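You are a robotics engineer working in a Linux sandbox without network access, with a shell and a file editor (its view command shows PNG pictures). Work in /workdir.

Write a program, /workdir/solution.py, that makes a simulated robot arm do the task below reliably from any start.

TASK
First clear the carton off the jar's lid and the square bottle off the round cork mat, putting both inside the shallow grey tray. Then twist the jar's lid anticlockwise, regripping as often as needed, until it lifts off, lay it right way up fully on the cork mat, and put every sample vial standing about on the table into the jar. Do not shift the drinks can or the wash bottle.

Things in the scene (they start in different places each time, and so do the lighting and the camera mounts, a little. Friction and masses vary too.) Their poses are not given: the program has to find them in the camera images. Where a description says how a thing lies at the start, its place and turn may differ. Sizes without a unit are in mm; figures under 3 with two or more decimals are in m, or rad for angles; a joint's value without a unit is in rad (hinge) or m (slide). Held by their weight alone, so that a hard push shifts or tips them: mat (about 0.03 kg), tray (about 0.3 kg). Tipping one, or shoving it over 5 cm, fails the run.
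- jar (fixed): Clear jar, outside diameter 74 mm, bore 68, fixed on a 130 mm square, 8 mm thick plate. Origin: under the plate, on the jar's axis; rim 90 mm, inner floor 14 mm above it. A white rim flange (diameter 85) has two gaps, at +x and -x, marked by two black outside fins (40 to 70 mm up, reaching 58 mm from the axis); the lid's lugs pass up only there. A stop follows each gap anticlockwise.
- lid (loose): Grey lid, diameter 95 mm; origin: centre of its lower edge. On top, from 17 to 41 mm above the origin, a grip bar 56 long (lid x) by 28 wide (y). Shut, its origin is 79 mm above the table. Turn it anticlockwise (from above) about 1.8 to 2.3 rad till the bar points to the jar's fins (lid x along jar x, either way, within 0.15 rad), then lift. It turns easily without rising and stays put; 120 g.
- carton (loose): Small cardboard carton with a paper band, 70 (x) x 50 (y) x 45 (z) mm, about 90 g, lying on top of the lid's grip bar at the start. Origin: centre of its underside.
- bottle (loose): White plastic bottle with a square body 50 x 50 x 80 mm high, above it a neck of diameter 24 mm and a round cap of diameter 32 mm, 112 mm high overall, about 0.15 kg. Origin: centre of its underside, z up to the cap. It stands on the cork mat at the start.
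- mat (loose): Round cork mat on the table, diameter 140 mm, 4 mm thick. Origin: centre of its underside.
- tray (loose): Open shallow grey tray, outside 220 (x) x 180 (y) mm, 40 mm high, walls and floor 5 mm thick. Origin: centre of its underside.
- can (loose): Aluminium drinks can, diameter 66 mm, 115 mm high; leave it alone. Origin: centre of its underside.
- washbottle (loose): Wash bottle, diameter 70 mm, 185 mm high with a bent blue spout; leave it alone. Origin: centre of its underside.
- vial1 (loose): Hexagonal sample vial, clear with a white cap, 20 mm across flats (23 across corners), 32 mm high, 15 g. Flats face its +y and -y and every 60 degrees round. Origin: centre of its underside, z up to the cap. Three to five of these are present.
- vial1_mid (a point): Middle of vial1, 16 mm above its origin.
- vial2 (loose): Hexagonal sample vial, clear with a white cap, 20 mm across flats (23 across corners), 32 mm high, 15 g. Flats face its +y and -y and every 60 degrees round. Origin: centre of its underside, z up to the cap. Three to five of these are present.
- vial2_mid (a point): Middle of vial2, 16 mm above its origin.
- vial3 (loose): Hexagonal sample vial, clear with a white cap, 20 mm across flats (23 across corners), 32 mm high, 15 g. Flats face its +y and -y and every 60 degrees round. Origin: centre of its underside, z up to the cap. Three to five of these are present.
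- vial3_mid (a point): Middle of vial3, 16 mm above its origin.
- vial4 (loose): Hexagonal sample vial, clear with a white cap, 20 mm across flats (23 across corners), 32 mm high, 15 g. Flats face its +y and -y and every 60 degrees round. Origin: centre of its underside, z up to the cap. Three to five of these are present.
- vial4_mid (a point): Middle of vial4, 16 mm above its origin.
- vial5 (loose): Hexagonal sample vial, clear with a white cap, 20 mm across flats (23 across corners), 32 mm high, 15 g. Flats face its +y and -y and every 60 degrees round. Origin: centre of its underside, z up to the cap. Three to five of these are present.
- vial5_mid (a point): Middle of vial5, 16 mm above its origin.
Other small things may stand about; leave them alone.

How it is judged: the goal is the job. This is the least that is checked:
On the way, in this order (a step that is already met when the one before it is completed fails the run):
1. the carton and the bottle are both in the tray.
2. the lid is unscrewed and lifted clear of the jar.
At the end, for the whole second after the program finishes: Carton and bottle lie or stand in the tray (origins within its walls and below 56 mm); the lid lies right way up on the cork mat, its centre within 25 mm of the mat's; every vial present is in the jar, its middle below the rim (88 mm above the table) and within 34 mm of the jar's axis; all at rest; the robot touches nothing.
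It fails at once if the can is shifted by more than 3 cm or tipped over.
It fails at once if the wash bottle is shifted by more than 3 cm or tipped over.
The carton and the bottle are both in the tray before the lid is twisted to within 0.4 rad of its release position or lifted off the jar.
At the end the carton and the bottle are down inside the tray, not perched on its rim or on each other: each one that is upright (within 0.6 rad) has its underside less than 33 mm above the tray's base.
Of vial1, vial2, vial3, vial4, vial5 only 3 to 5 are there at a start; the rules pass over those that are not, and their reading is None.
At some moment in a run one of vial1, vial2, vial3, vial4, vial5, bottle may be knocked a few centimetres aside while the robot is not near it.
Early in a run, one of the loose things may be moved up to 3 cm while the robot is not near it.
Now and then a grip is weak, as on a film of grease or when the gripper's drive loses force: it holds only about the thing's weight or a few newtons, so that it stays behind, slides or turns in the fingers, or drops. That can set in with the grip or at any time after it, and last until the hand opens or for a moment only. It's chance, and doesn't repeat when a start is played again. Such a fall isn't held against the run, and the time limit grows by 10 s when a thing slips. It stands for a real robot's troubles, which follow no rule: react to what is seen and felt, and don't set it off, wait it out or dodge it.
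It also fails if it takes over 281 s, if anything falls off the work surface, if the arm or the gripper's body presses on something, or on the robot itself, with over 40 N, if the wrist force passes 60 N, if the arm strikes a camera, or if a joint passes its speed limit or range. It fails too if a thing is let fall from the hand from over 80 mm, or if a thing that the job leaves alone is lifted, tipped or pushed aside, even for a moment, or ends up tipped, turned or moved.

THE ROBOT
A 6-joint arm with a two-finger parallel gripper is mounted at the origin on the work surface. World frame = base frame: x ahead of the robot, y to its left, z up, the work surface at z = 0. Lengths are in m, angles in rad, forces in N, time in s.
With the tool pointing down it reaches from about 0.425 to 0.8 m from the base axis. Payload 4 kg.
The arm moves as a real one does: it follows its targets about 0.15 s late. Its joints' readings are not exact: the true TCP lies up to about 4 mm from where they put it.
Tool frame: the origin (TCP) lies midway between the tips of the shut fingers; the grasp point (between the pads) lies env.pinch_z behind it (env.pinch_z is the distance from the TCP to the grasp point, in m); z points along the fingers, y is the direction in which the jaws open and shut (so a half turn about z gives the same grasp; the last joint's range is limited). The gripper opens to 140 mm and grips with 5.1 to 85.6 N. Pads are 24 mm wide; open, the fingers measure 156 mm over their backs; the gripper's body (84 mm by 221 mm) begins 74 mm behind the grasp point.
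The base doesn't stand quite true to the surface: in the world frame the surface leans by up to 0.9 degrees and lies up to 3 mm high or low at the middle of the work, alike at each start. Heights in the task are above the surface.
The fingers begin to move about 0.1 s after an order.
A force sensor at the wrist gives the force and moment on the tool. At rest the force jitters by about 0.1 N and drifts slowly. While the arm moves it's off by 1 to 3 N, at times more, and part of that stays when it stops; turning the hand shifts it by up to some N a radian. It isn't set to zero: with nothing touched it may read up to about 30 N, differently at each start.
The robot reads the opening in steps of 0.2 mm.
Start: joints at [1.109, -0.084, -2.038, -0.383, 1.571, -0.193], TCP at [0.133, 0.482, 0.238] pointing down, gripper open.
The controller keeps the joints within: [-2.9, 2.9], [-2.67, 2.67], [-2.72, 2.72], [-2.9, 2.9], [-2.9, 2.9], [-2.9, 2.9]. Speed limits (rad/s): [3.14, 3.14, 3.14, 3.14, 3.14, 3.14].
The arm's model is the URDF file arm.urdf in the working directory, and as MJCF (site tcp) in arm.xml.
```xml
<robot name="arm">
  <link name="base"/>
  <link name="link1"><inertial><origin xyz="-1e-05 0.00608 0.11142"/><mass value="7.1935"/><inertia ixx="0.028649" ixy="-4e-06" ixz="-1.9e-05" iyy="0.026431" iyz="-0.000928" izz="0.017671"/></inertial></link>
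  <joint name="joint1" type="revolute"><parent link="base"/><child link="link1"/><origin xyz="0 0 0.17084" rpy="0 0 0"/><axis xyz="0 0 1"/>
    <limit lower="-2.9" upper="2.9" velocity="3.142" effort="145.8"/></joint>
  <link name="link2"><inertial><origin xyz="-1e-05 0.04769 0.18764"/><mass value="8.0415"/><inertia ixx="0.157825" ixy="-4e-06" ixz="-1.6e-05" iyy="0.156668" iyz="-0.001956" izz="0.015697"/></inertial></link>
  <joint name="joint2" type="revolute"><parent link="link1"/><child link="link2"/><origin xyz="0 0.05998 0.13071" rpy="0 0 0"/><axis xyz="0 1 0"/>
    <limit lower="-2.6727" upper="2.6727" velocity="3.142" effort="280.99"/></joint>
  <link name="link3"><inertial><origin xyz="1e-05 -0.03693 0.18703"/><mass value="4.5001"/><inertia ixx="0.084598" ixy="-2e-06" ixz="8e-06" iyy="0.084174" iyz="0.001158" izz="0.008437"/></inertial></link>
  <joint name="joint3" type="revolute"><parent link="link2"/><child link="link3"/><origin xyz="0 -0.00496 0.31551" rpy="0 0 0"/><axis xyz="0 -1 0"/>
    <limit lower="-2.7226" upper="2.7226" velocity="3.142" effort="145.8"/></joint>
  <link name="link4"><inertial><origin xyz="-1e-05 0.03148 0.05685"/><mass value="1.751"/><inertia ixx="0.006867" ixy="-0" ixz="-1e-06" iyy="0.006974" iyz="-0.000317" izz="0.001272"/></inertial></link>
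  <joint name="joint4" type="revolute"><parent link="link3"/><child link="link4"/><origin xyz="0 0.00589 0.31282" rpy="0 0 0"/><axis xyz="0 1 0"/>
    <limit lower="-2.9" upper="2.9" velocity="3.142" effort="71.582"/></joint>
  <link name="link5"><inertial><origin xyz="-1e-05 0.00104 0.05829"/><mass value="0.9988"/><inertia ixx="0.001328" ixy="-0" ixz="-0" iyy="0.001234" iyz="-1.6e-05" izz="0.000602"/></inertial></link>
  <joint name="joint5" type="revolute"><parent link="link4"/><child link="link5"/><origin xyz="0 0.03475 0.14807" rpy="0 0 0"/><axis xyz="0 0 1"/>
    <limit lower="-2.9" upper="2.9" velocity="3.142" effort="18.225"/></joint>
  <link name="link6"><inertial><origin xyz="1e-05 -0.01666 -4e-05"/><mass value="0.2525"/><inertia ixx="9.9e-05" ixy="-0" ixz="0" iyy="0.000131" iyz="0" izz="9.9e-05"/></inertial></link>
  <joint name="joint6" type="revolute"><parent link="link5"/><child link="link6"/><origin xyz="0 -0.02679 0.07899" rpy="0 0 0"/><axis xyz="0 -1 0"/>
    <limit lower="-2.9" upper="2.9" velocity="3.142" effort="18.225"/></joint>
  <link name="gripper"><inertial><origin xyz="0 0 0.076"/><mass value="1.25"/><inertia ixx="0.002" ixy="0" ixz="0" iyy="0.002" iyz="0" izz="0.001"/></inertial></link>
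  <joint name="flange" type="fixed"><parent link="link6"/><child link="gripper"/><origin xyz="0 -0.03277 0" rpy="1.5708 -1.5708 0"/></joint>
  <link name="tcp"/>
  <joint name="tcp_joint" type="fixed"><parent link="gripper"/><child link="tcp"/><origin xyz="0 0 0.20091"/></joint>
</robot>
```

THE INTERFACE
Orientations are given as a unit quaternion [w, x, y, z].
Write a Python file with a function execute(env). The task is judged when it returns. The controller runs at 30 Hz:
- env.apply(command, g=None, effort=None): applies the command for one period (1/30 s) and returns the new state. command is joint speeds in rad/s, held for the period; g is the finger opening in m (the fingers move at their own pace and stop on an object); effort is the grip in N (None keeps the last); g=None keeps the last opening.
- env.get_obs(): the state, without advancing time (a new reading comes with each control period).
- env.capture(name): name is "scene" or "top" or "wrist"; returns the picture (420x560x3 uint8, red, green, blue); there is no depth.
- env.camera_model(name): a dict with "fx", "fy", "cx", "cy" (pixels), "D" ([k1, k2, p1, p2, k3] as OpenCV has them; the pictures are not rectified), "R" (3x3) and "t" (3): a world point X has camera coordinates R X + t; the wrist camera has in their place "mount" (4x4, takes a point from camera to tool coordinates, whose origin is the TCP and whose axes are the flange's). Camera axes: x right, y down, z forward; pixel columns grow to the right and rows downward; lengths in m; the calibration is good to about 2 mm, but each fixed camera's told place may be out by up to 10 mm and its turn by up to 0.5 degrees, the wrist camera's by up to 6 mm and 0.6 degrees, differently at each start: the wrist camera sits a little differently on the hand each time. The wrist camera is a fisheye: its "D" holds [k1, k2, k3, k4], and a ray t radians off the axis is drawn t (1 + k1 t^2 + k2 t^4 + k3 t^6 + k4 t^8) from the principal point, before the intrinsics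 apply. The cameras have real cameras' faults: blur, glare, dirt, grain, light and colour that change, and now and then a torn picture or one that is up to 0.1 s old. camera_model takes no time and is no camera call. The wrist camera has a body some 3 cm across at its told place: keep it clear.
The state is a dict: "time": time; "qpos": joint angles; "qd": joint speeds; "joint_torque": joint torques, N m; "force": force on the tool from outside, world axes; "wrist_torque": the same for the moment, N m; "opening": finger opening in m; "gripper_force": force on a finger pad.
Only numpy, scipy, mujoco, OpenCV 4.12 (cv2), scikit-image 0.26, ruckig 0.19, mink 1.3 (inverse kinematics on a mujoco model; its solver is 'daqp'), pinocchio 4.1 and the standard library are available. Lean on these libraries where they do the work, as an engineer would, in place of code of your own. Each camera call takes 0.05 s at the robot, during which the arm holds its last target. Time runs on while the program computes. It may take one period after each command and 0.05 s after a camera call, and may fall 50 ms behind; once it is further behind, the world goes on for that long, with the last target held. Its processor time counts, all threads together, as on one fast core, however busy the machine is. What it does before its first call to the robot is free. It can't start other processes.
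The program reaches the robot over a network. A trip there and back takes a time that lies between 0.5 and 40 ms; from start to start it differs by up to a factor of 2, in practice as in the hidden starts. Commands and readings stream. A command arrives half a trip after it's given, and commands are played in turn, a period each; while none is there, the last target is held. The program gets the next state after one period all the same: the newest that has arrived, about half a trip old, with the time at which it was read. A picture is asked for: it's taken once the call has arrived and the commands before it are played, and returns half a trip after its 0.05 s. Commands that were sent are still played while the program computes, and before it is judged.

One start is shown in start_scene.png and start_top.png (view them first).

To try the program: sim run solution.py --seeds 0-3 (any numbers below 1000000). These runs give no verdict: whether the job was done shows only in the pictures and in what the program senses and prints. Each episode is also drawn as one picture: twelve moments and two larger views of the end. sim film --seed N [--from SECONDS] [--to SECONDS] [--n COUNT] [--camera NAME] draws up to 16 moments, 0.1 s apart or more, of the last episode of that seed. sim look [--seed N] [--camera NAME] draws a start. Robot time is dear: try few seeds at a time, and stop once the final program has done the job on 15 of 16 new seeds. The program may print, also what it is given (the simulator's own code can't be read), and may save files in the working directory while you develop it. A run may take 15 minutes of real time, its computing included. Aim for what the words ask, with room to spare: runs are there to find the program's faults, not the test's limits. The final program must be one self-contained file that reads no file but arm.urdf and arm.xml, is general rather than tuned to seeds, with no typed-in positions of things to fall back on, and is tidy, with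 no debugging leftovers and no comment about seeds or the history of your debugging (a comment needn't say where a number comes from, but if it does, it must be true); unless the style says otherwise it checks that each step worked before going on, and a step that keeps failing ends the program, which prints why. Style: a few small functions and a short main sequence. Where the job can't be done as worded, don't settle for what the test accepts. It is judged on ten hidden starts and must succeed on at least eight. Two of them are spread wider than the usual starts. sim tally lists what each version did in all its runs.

View /workdir/start_scene.png

View /workdir/start_top.png

```bash
cd /workdir; ls -la; cat arm.xml; sim --help; nproc; free -g; python --version
```

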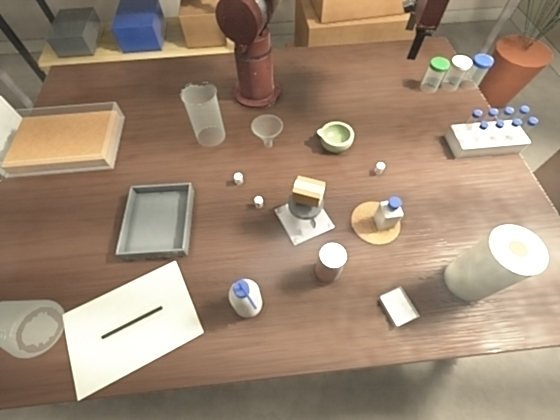

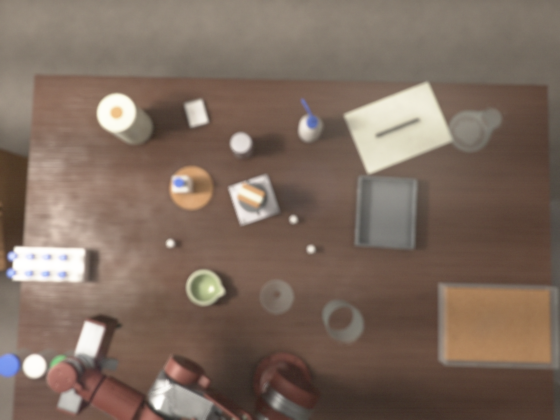

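```text
total 524
drwxr-xr-x  3 agent agent   4096 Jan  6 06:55 .
drwxr-xr-x 23 root  root    4096 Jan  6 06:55 ..
-rw-r--r--  1 agent agent   3069 Jan  1  1970 arm.urdf
-rw-r--r--  1 agent agent   2104 Jan  1  1970 arm.xml
drwxr-xr-x  2 agent agent   4096 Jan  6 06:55 pics
-rw-r--r--  1 agent agent 269256 Jan  1  1970 start_scene.png
-rw-r--r--  1 agent agent 244256 Jan  1  1970 start_top.png
<mujoco model="arm">
  <compiler angle="radian" eulerseq="XYZ"/>
  <worldbody>
    <body name="link1" pos="0 0 0.17084" euler="0 0 0">
      <joint name="joint1" axis="0 0 1" range="-2.9 2.9" armature="2.16"/>
      <inertial pos="-1e-05 0.00608 0.11142" mass="7.1935" fullinertia="0.028649 0.026431 0.017671 -4e-06 -1.9e-05 -0.000928"/>
      <body name="link2" pos="0 0.05998 0.13071" euler="0 0 0">
        <joint name="joint2" axis="0 1 0" range="-2.6727 2.6727" armature="5.34"/>
        <inertial pos="-1e-05 0.04769 0.18764" mass="8.0415" fullinertia="0.157825 0.156668 0.015697 -4e-06 -1.6e-05 -0.001956"/>
        <body name="link3" pos="0 -0.00496 0.31551" euler="0 0 0">
          <joint name="joint3" axis="0 -1 0" range="-2.7226 2.7226" armature="1.9"/>
          <inertial pos="1e-05 -0.03693 0.18703" mass="4.5001" fullinertia="0.084598 0.084174 0.008437 -2e-06 8e-06 0.001158"/>
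          <body name="link4" pos="0 0.00589 0.31282" euler="0 0 0">
            <joint name="joint4" axis="0 1 0" range="-2.9 2.9" armature="0.581"/>
            <inertial pos="-1e-05 0.03148 0.05685" mass="1.751" fullinertia="0.006867 0.006974 0.001272 -0 -1e-06 -0.000317"/>
            <body name="link5" pos="0 0.03475 0.14807" euler="0 0 0">
              <joint name="joint5" axis="0 0 1" range="-2.9 2.9" armature="0.115"/>
              <inertial pos="-1e-05 0.00104 0.05829" mass="0.9988" fullinertia="0.001328 0.001234 0.000602 -0 -0 -1.6e-05"/>
              <body name="link6" pos="0 -0.02679 0.07899" euler="0 0 0">
                <joint name="joint6" axis="0 -1 0" range="-2.9 2.9" armature="0.103"/>
                <inertial pos="1e-05 -0.01666 -4e-05" mass="0.2525" fullinertia="9.9e-05 0.000131 9.9e-05 -0 0 0"/>
                <body name="gripper" pos="0 -0.03277 0" euler="1.5708 -1.5708 0">
                  <inertial pos="0 0 0.076" mass="1.25" diaginertia="0.002 0.002 0.001"/>
                  <site name="tcp" pos="0 0 0.20091"/>
                </body>
              </body>
            </body>
          </body>
        </body>
      </body>
    </body>
  </worldbody>
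</mujoco>usage: sim [-h] {run,look,film,tally} ...

positional arguments:
  {run,look,film,tally}

options:
  -h, --help            show this help message and exit
4
               total        used        free      shared  buff/cache   available
Mem:               7           0           6           0           0           7
Swap:              0           0           0
Python 3.13.15
```

```bash
cd /workdir; for c in run look film tally; do sim $c --help; done; sim tally; ls pics; python -c "import matplotlib; print('mpl')"; pip list 2>/dev/null
```

```text
usage: sim run [-h] [--seeds SEEDS] [--film] program

positional arguments:
  program

options:
  -h, --help     show this help message and exit
  --seeds SEEDS
  --film
usage: sim look [-h] [--seed SEED] [--camera CAMERA]

options:
  -h, --help       show this help message and exit
  --seed SEED
  --camera CAMERA
usage: sim film [-h] [--seed SEED] [--from START] [--to STOP] [--n N]
                [--camera CAMERA]

options:
  -h, --help       show this help message and exit
  --seed SEED
  --from START
  --to STOP
  --n N
  --camera CAMERA
usage: sim tally [-h] [program]

positional arguments:
  program

options:
  -h, --help  show this help message and exit
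no runs yet
Traceback (most recent call last):
  File "<string>", line 1, in <module>
    import matplotlib; print('mpl')
    ^^^^^^^^^^^^^^^^^
ModuleNotFoundError: No module named 'matplotlib'
```

```bash
cd /workdir; time (for s in 0 1 2 3 4 5; do sim look --seed $s --camera top; sim look --seed $s --camera scene; done); sim look --seed 0 --camera wrist; ls pics
```

```text
picture: /workdir/pics/look_1.png
picture: /workdir/pics/look_2.png
picture: /workdir/pics/look_3.png
picture: /workdir/pics/look_4.png
picture: /workdir/pics/look_5.png
picture: /workdir/pics/look_6.png
picture: /workdir/pics/look_7.png
picture: /workdir/pics/look_8.png
picture: /workdir/pics/look_9.png
picture: /workdir/pics/look_10.png
picture: /workdir/pics/look_11.png
picture: /workdir/pics/look_12.png
picture: /workdir/pics/look_13.png
look_1.png
look_10.png
look_11.png
look_12.png
look_13.png
look_2.png
look_3.png
look_4.png
look_5.png
look_6.png
look_7.png
look_8.png
look_9.png

real	0m24.988s
user	0m0.412s
sys	0m0.115s
```

```bash
cd /workdir; mkdir -p dev; cat > dev/mont.py <<E
import cv2,sys,numpy as np
def mont(ims,cols,out):
    h=max(i.shape[0] for i in ims);w=max(i.shape[1] for i in ims)
    rows=(len(ims)+cols-1)//cols
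    M=np.zeros((rows*h,cols*w,3),np.uint8)
    for k,i in enumerate(ims):
        if i.ndim==2:i=cv2.cvtColor(i,cv2.COLOR_GRAY2BGR)
        M[k//cols*h:k//cols*h+i.shape[0],k%cols*w:k%cols*w+i.shape[1]]=i
    cv2.imwrite(out,M)
if __name__=='__main__':
    mont([cv2.imread(f) for f in sys.argv[3:]],int(sys.argv[2]),sys.argv[1])
E
python dev/mont.py dev/a.png 3 pics/look_{1,3,5,7,9,11}.png;python dev/mont.py dev/b.png 3 pics/look_{2,4,6,8,10,12}.png
```

View /workdir/dev/a.png

View /workdir/dev/b.png

View /workdir/pics/look_13.png

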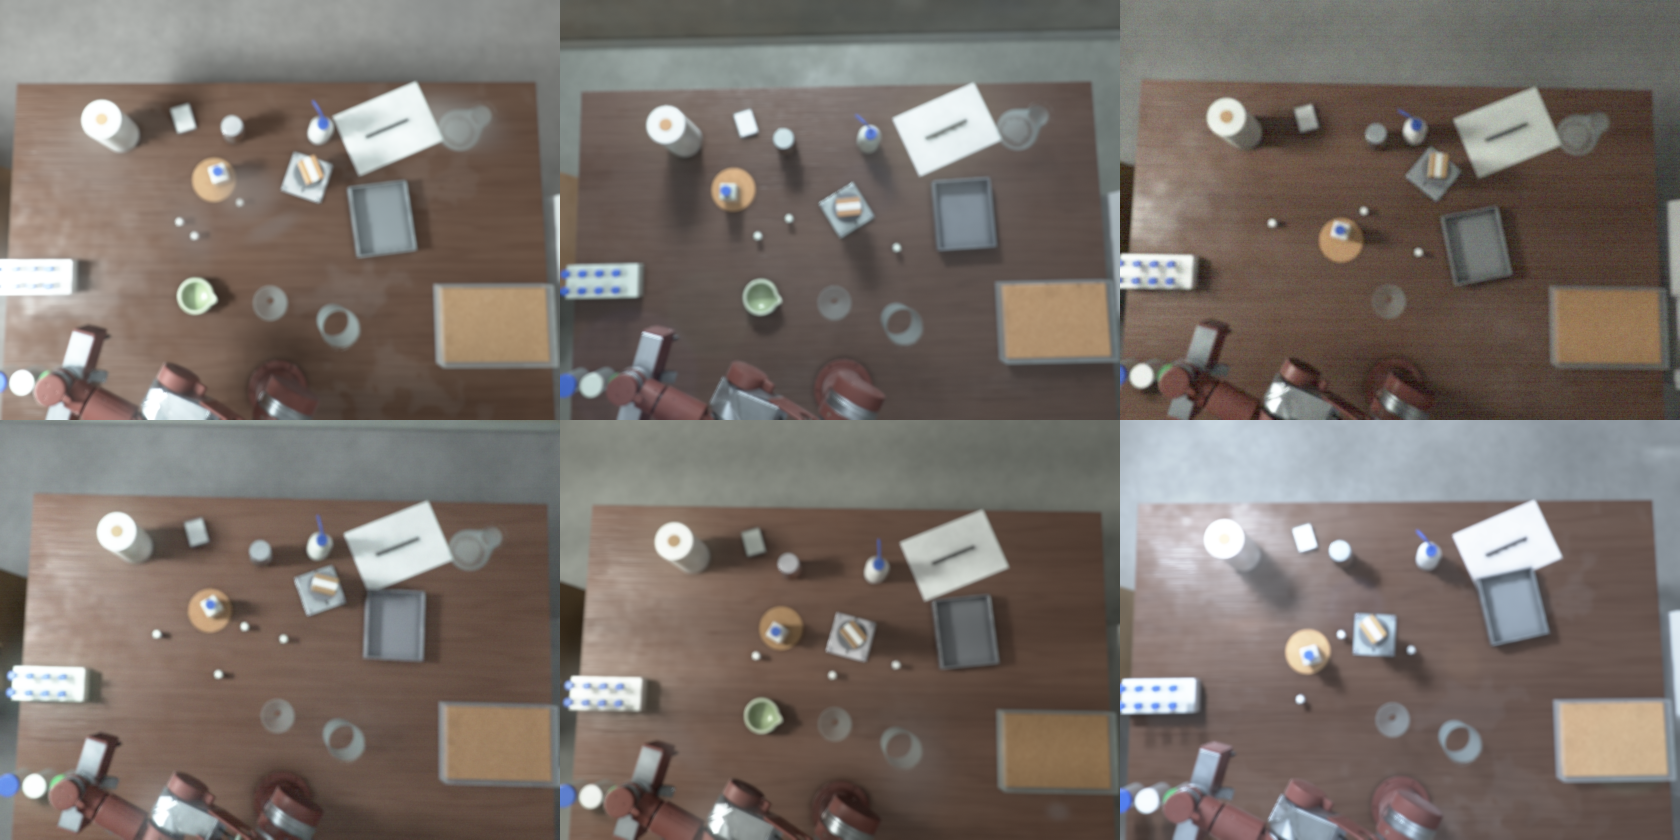

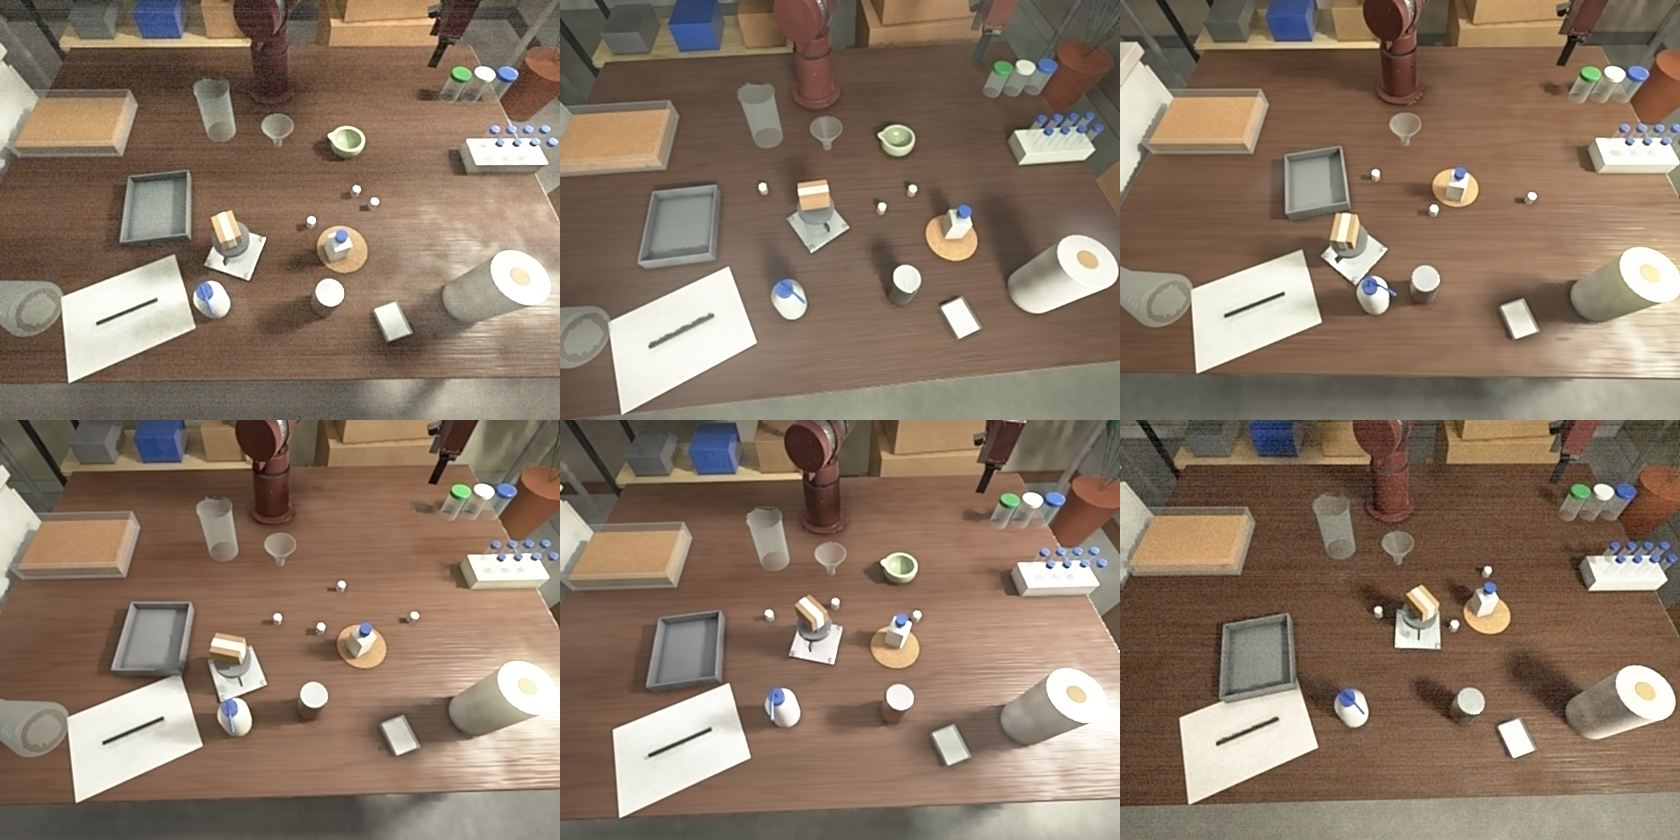

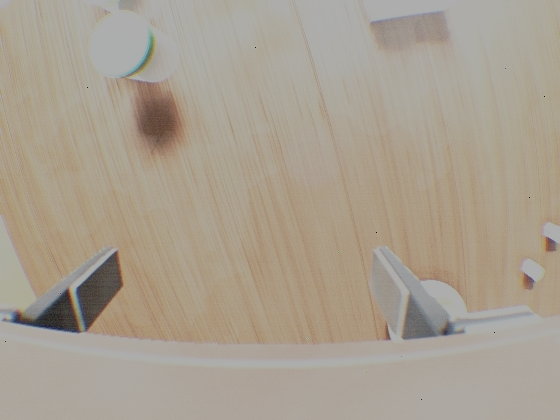

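```bash
cd /workdir; cat > dev/p0.py <<E
import numpy as np
def execute(env):
    np.set_printoptions(precision=4,suppress=True)
    for n in ('scene','top','wrist'): print(n,env.camera_model(n))
    print(env.pinch_z, env.get_obs(), [a for a in dir(env) if not a.startswith('_')])
    import os;print(os.getcwd())
E
time sim run dev/p0.py --seeds 0
```

```text
seed 0: ran (1.3 s)
  peaks (forces smoothed over 0.04 s; joint_speed as a share of its limit): {'wrist_N': 0.09, 'joint_speed': 0.0}
  printed:
    scene {'fx': 305.9816666666667, 'fy': 305.795, 'cx': 280.67833333333334, 'cy': 213.79333333333335, 'D': array([0., 0., 0., 0., 0.]), 'R': array([[ 0.0145,  0.9999, -0.0007],
           [ 0.8809, -0.0131, -0.4732],
           [-0.4731,  0.0062, -0.881 ]]), 't': array([-0.0399, -0.4671,  1.1686])}
    top {'fx': 530.25, 'fy': 529.6550000000001, 'cx': 272.19666666666666, 'cy': 195.09166666666667, 'D': array([0., 0., 0., 0., 0.]), 'R': array([[-0.0103, -0.9999,  0.0091],
           [-0.9932,  0.0091, -0.1161],
           [ 0.116 , -0.0102, -0.9932]]), 't': array([0.0231, 0.6039, 1.6273])}
    wrist {'fx': 366.8875, 'fy': 366.625, 'cx': 279.5, 'cy': 209.5, 'D': array([-0.012,  0.   ,  0.   ,  0.   ]), 'mount': array([[-0.0007, -0.9659, -0.2589,  0.0785],
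           [ 1.    , -0.001 ,  0.0011,  0.0218],
           [-0.0014, -0.2589,  0.9659, -0.1805],
           [ 0.    ,  0.    ,  0.    ,  1.    ]])}
    0.0115 {'time': 0.0, 'qpos': array([ 1.1084, -0.0791, -2.038 , -0.3786,  1.5708, -0.1925]), 'qd': array([-0.0002, -0.0001,  0.0003, -0.0001, -0.0011,  0.0001]), 'joint_torque': array([  0.3472, -23.7043,  27.6564,  -6.0949,   0.0199,   0.0108]), 'force': array([  4.0978,   7.8342, -13.1197]), 'wrist_torque': array([ 0.2065, -0.2516, -0.0847]), 'gripper_force': 0.0, 'opening': 0.140399} ['IKError', 'apply', 'camera_model', 'capture', 'get_obs', 'pinch_z']
    /workdir
1 run

real	0m2.268s
user	0m0.040s
sys	0m0.004s
```

```bash
cd /workdir; cat > dev/k.py <<E
import mujoco,mink,numpy as np,time
np.set_printoptions(precision=3,suppress=True)
m=mujoco.MjModel.from_xml_path('arm.xml');c=mink.Configuration(m)
q0=np.array([1.109, -0.084, -2.038, -0.383, 1.571, -0.193]);c.update(q0)
print(c.get_transform_frame_to_world('tcp','site').as_matrix())
t=mink.FrameTask('tcp','site',1,1)
for r in (.3,.35,.425,.5,.6,.7,.75,.8):
  for z in (0.01,.15,.25,.35,.45):
    c.update(np.array([0,0.3,-1.7,-.4,1.571,0]))
    R=np.diag([1,-1,-1.]);t.set_target(mink.SE3.from_rotation_and_translation(mink.SO3.from_matrix(R),np.array([r,0,z])))
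    t0=time.time()
    for i in range(60): c.integrate_inplace(mink.solve_ik(c,[t],1,'daqp',1e-3),1)
    print(r,z,c.q,np.linalg.norm(t.compute_error(c)).round(4),round((time.time()-t0)/60*1e3,2))
E
python dev/k.py
```

```text
[[ 0.266  0.964 -0.     0.133]
 [ 0.964 -0.266 -0.     0.482]
 [-0.    -0.    -1.     0.238]
 [ 0.     0.     0.     1.   ]]
0.3 0.01 [-0.269  0.653 -2.723 -1.796  1.567 -0.269] 0.0626 0.26
0.3 0.15 [-0.321 -0.852 -2.723 -0.297  1.571 -0.321] 0.0072 0.22
0.3 0.25 [-0.325 -0.94  -2.438  0.073  1.571 -0.325] 0.0 0.21
0.3 0.35 [-0.325 -0.856 -2.094  0.333  1.571 -0.325] 0.0 0.2
0.3 0.45 [-0.325 -0.71  -1.708  0.573  1.571 -0.325] 0.0 0.2
0.35 0.01 [-0.264  0.496 -2.723 -1.645  1.57  -0.264] 0.0159 0.2
0.35 0.15 [-0.277 -0.517 -2.645 -0.557  1.571 -0.277] 0.0 0.22
0.35 0.25 [-0.277 -0.692 -2.372 -0.109  1.571 -0.277] 0.0 0.23
0.35 0.35 [-0.277 -0.674 -2.044  0.201  1.571 -0.277] 0.0 0.23
0.35 0.45 [-0.277 -0.565 -1.663  0.473  1.571 -0.277] 0.0 0.26
0.425 0.01 [-0.227  0.485 -2.529 -1.442  1.571 -0.227] 0.0 0.19
0.425 0.15 [-0.227 -0.164 -2.438 -0.703  1.571 -0.227] 0.0 0.22
0.425 0.25 [-0.227 -0.369 -2.216 -0.276  1.571 -0.227] 0.0 0.22
0.425 0.35 [-0.227 -0.408 -1.917  0.062  1.571 -0.227] 0.0 0.21
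0.425 0.45 [-0.227 -0.34  -1.547  0.364  1.571 -0.227] 0.0 0.26
0.5 0.01 [-0.193  0.563 -2.269 -1.261  1.571 -0.193] 0.0 0.22
0.5 0.15 [-0.193  0.088 -2.199 -0.716  1.571 -0.193] 0.0 0.21
0.5 0.25 [-0.193 -0.098 -2.012 -0.343  1.571 -0.193] 0.0 0.21
0.5 0.35 [-0.193 -0.156 -1.736 -0.009  1.571 -0.193] 0.0 0.2
0.5 0.45 [-0.193 -0.109 -1.37   0.309  1.571 -0.193] 0.0 0.18
0.6 0.01 [-0.16   0.714 -1.896 -1.039  1.571 -0.16 ] 0.0 0.23
0.6 0.15 [-0.16   0.368 -1.838 -0.635  1.571 -0.16 ] 0.0 0.19
0.6 0.25 [-0.16   0.219 -1.674 -0.322  1.571 -0.16 ] 0.0 0.19
0.6 0.35 [-0.16   0.167 -1.411 -0.007  1.571 -0.16 ] 0.0 0.17
0.6 0.45 [-0.16   0.221 -1.02   0.329  1.571 -0.16 ] 0.0 0.18
0.7 0.01 [-0.137  0.909 -1.464 -0.802  1.571 -0.137] 0.0 0.19
0.7 0.15 [-0.137  0.641 -1.408 -0.478  1.571 -0.137] 0.0 0.21
0.7 0.25 [-0.137  0.532 -1.242 -0.203  1.571 -0.137] 0.0 0.19
0.7 0.35 [-0.137  0.515 -0.946  0.11   1.571 -0.137] 0.0 0.19
0.7 0.45 [-0.137  0.691 -0.321  0.559  1.571 -0.137] 0.0 0.2
0.75 0.01 [-0.128  1.031 -1.205 -0.665  1.571 -0.128] 0.0 0.2
0.75 0.15 [-0.128  0.793 -1.145 -0.367  1.571 -0.128] 0.0 0.26
0.75 0.25 [-0.128  0.709 -0.959 -0.098  1.571 -0.128] 0.0 0.2
0.75 0.35 [-0.128  0.743 -0.58   0.248  1.571 -0.128] 0.0 0.19
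0.75 0.45 [-0.131  0.803 -0.197  0.564  1.571 -0.131] 0.032 0.19
0.8 0.01 [-0.12   1.186 -0.883 -0.498  1.571 -0.12 ] 0.0 0.17
0.8 0.15 [-0.12   0.978 -0.809 -0.217  1.571 -0.12 ] 0.0 0.26
0.8 0.25 [-0.12   0.943 -0.553  0.075  1.571 -0.12 ] 0.0 0.2
0.8 0.35 [-0.122  1.073  0.     0.493  1.571 -0.122] 0.0165 0.2
0.8 0.45 [-0.121  1.05   0.211  0.727  1.571 -0.121] 0.0728 0.2
```

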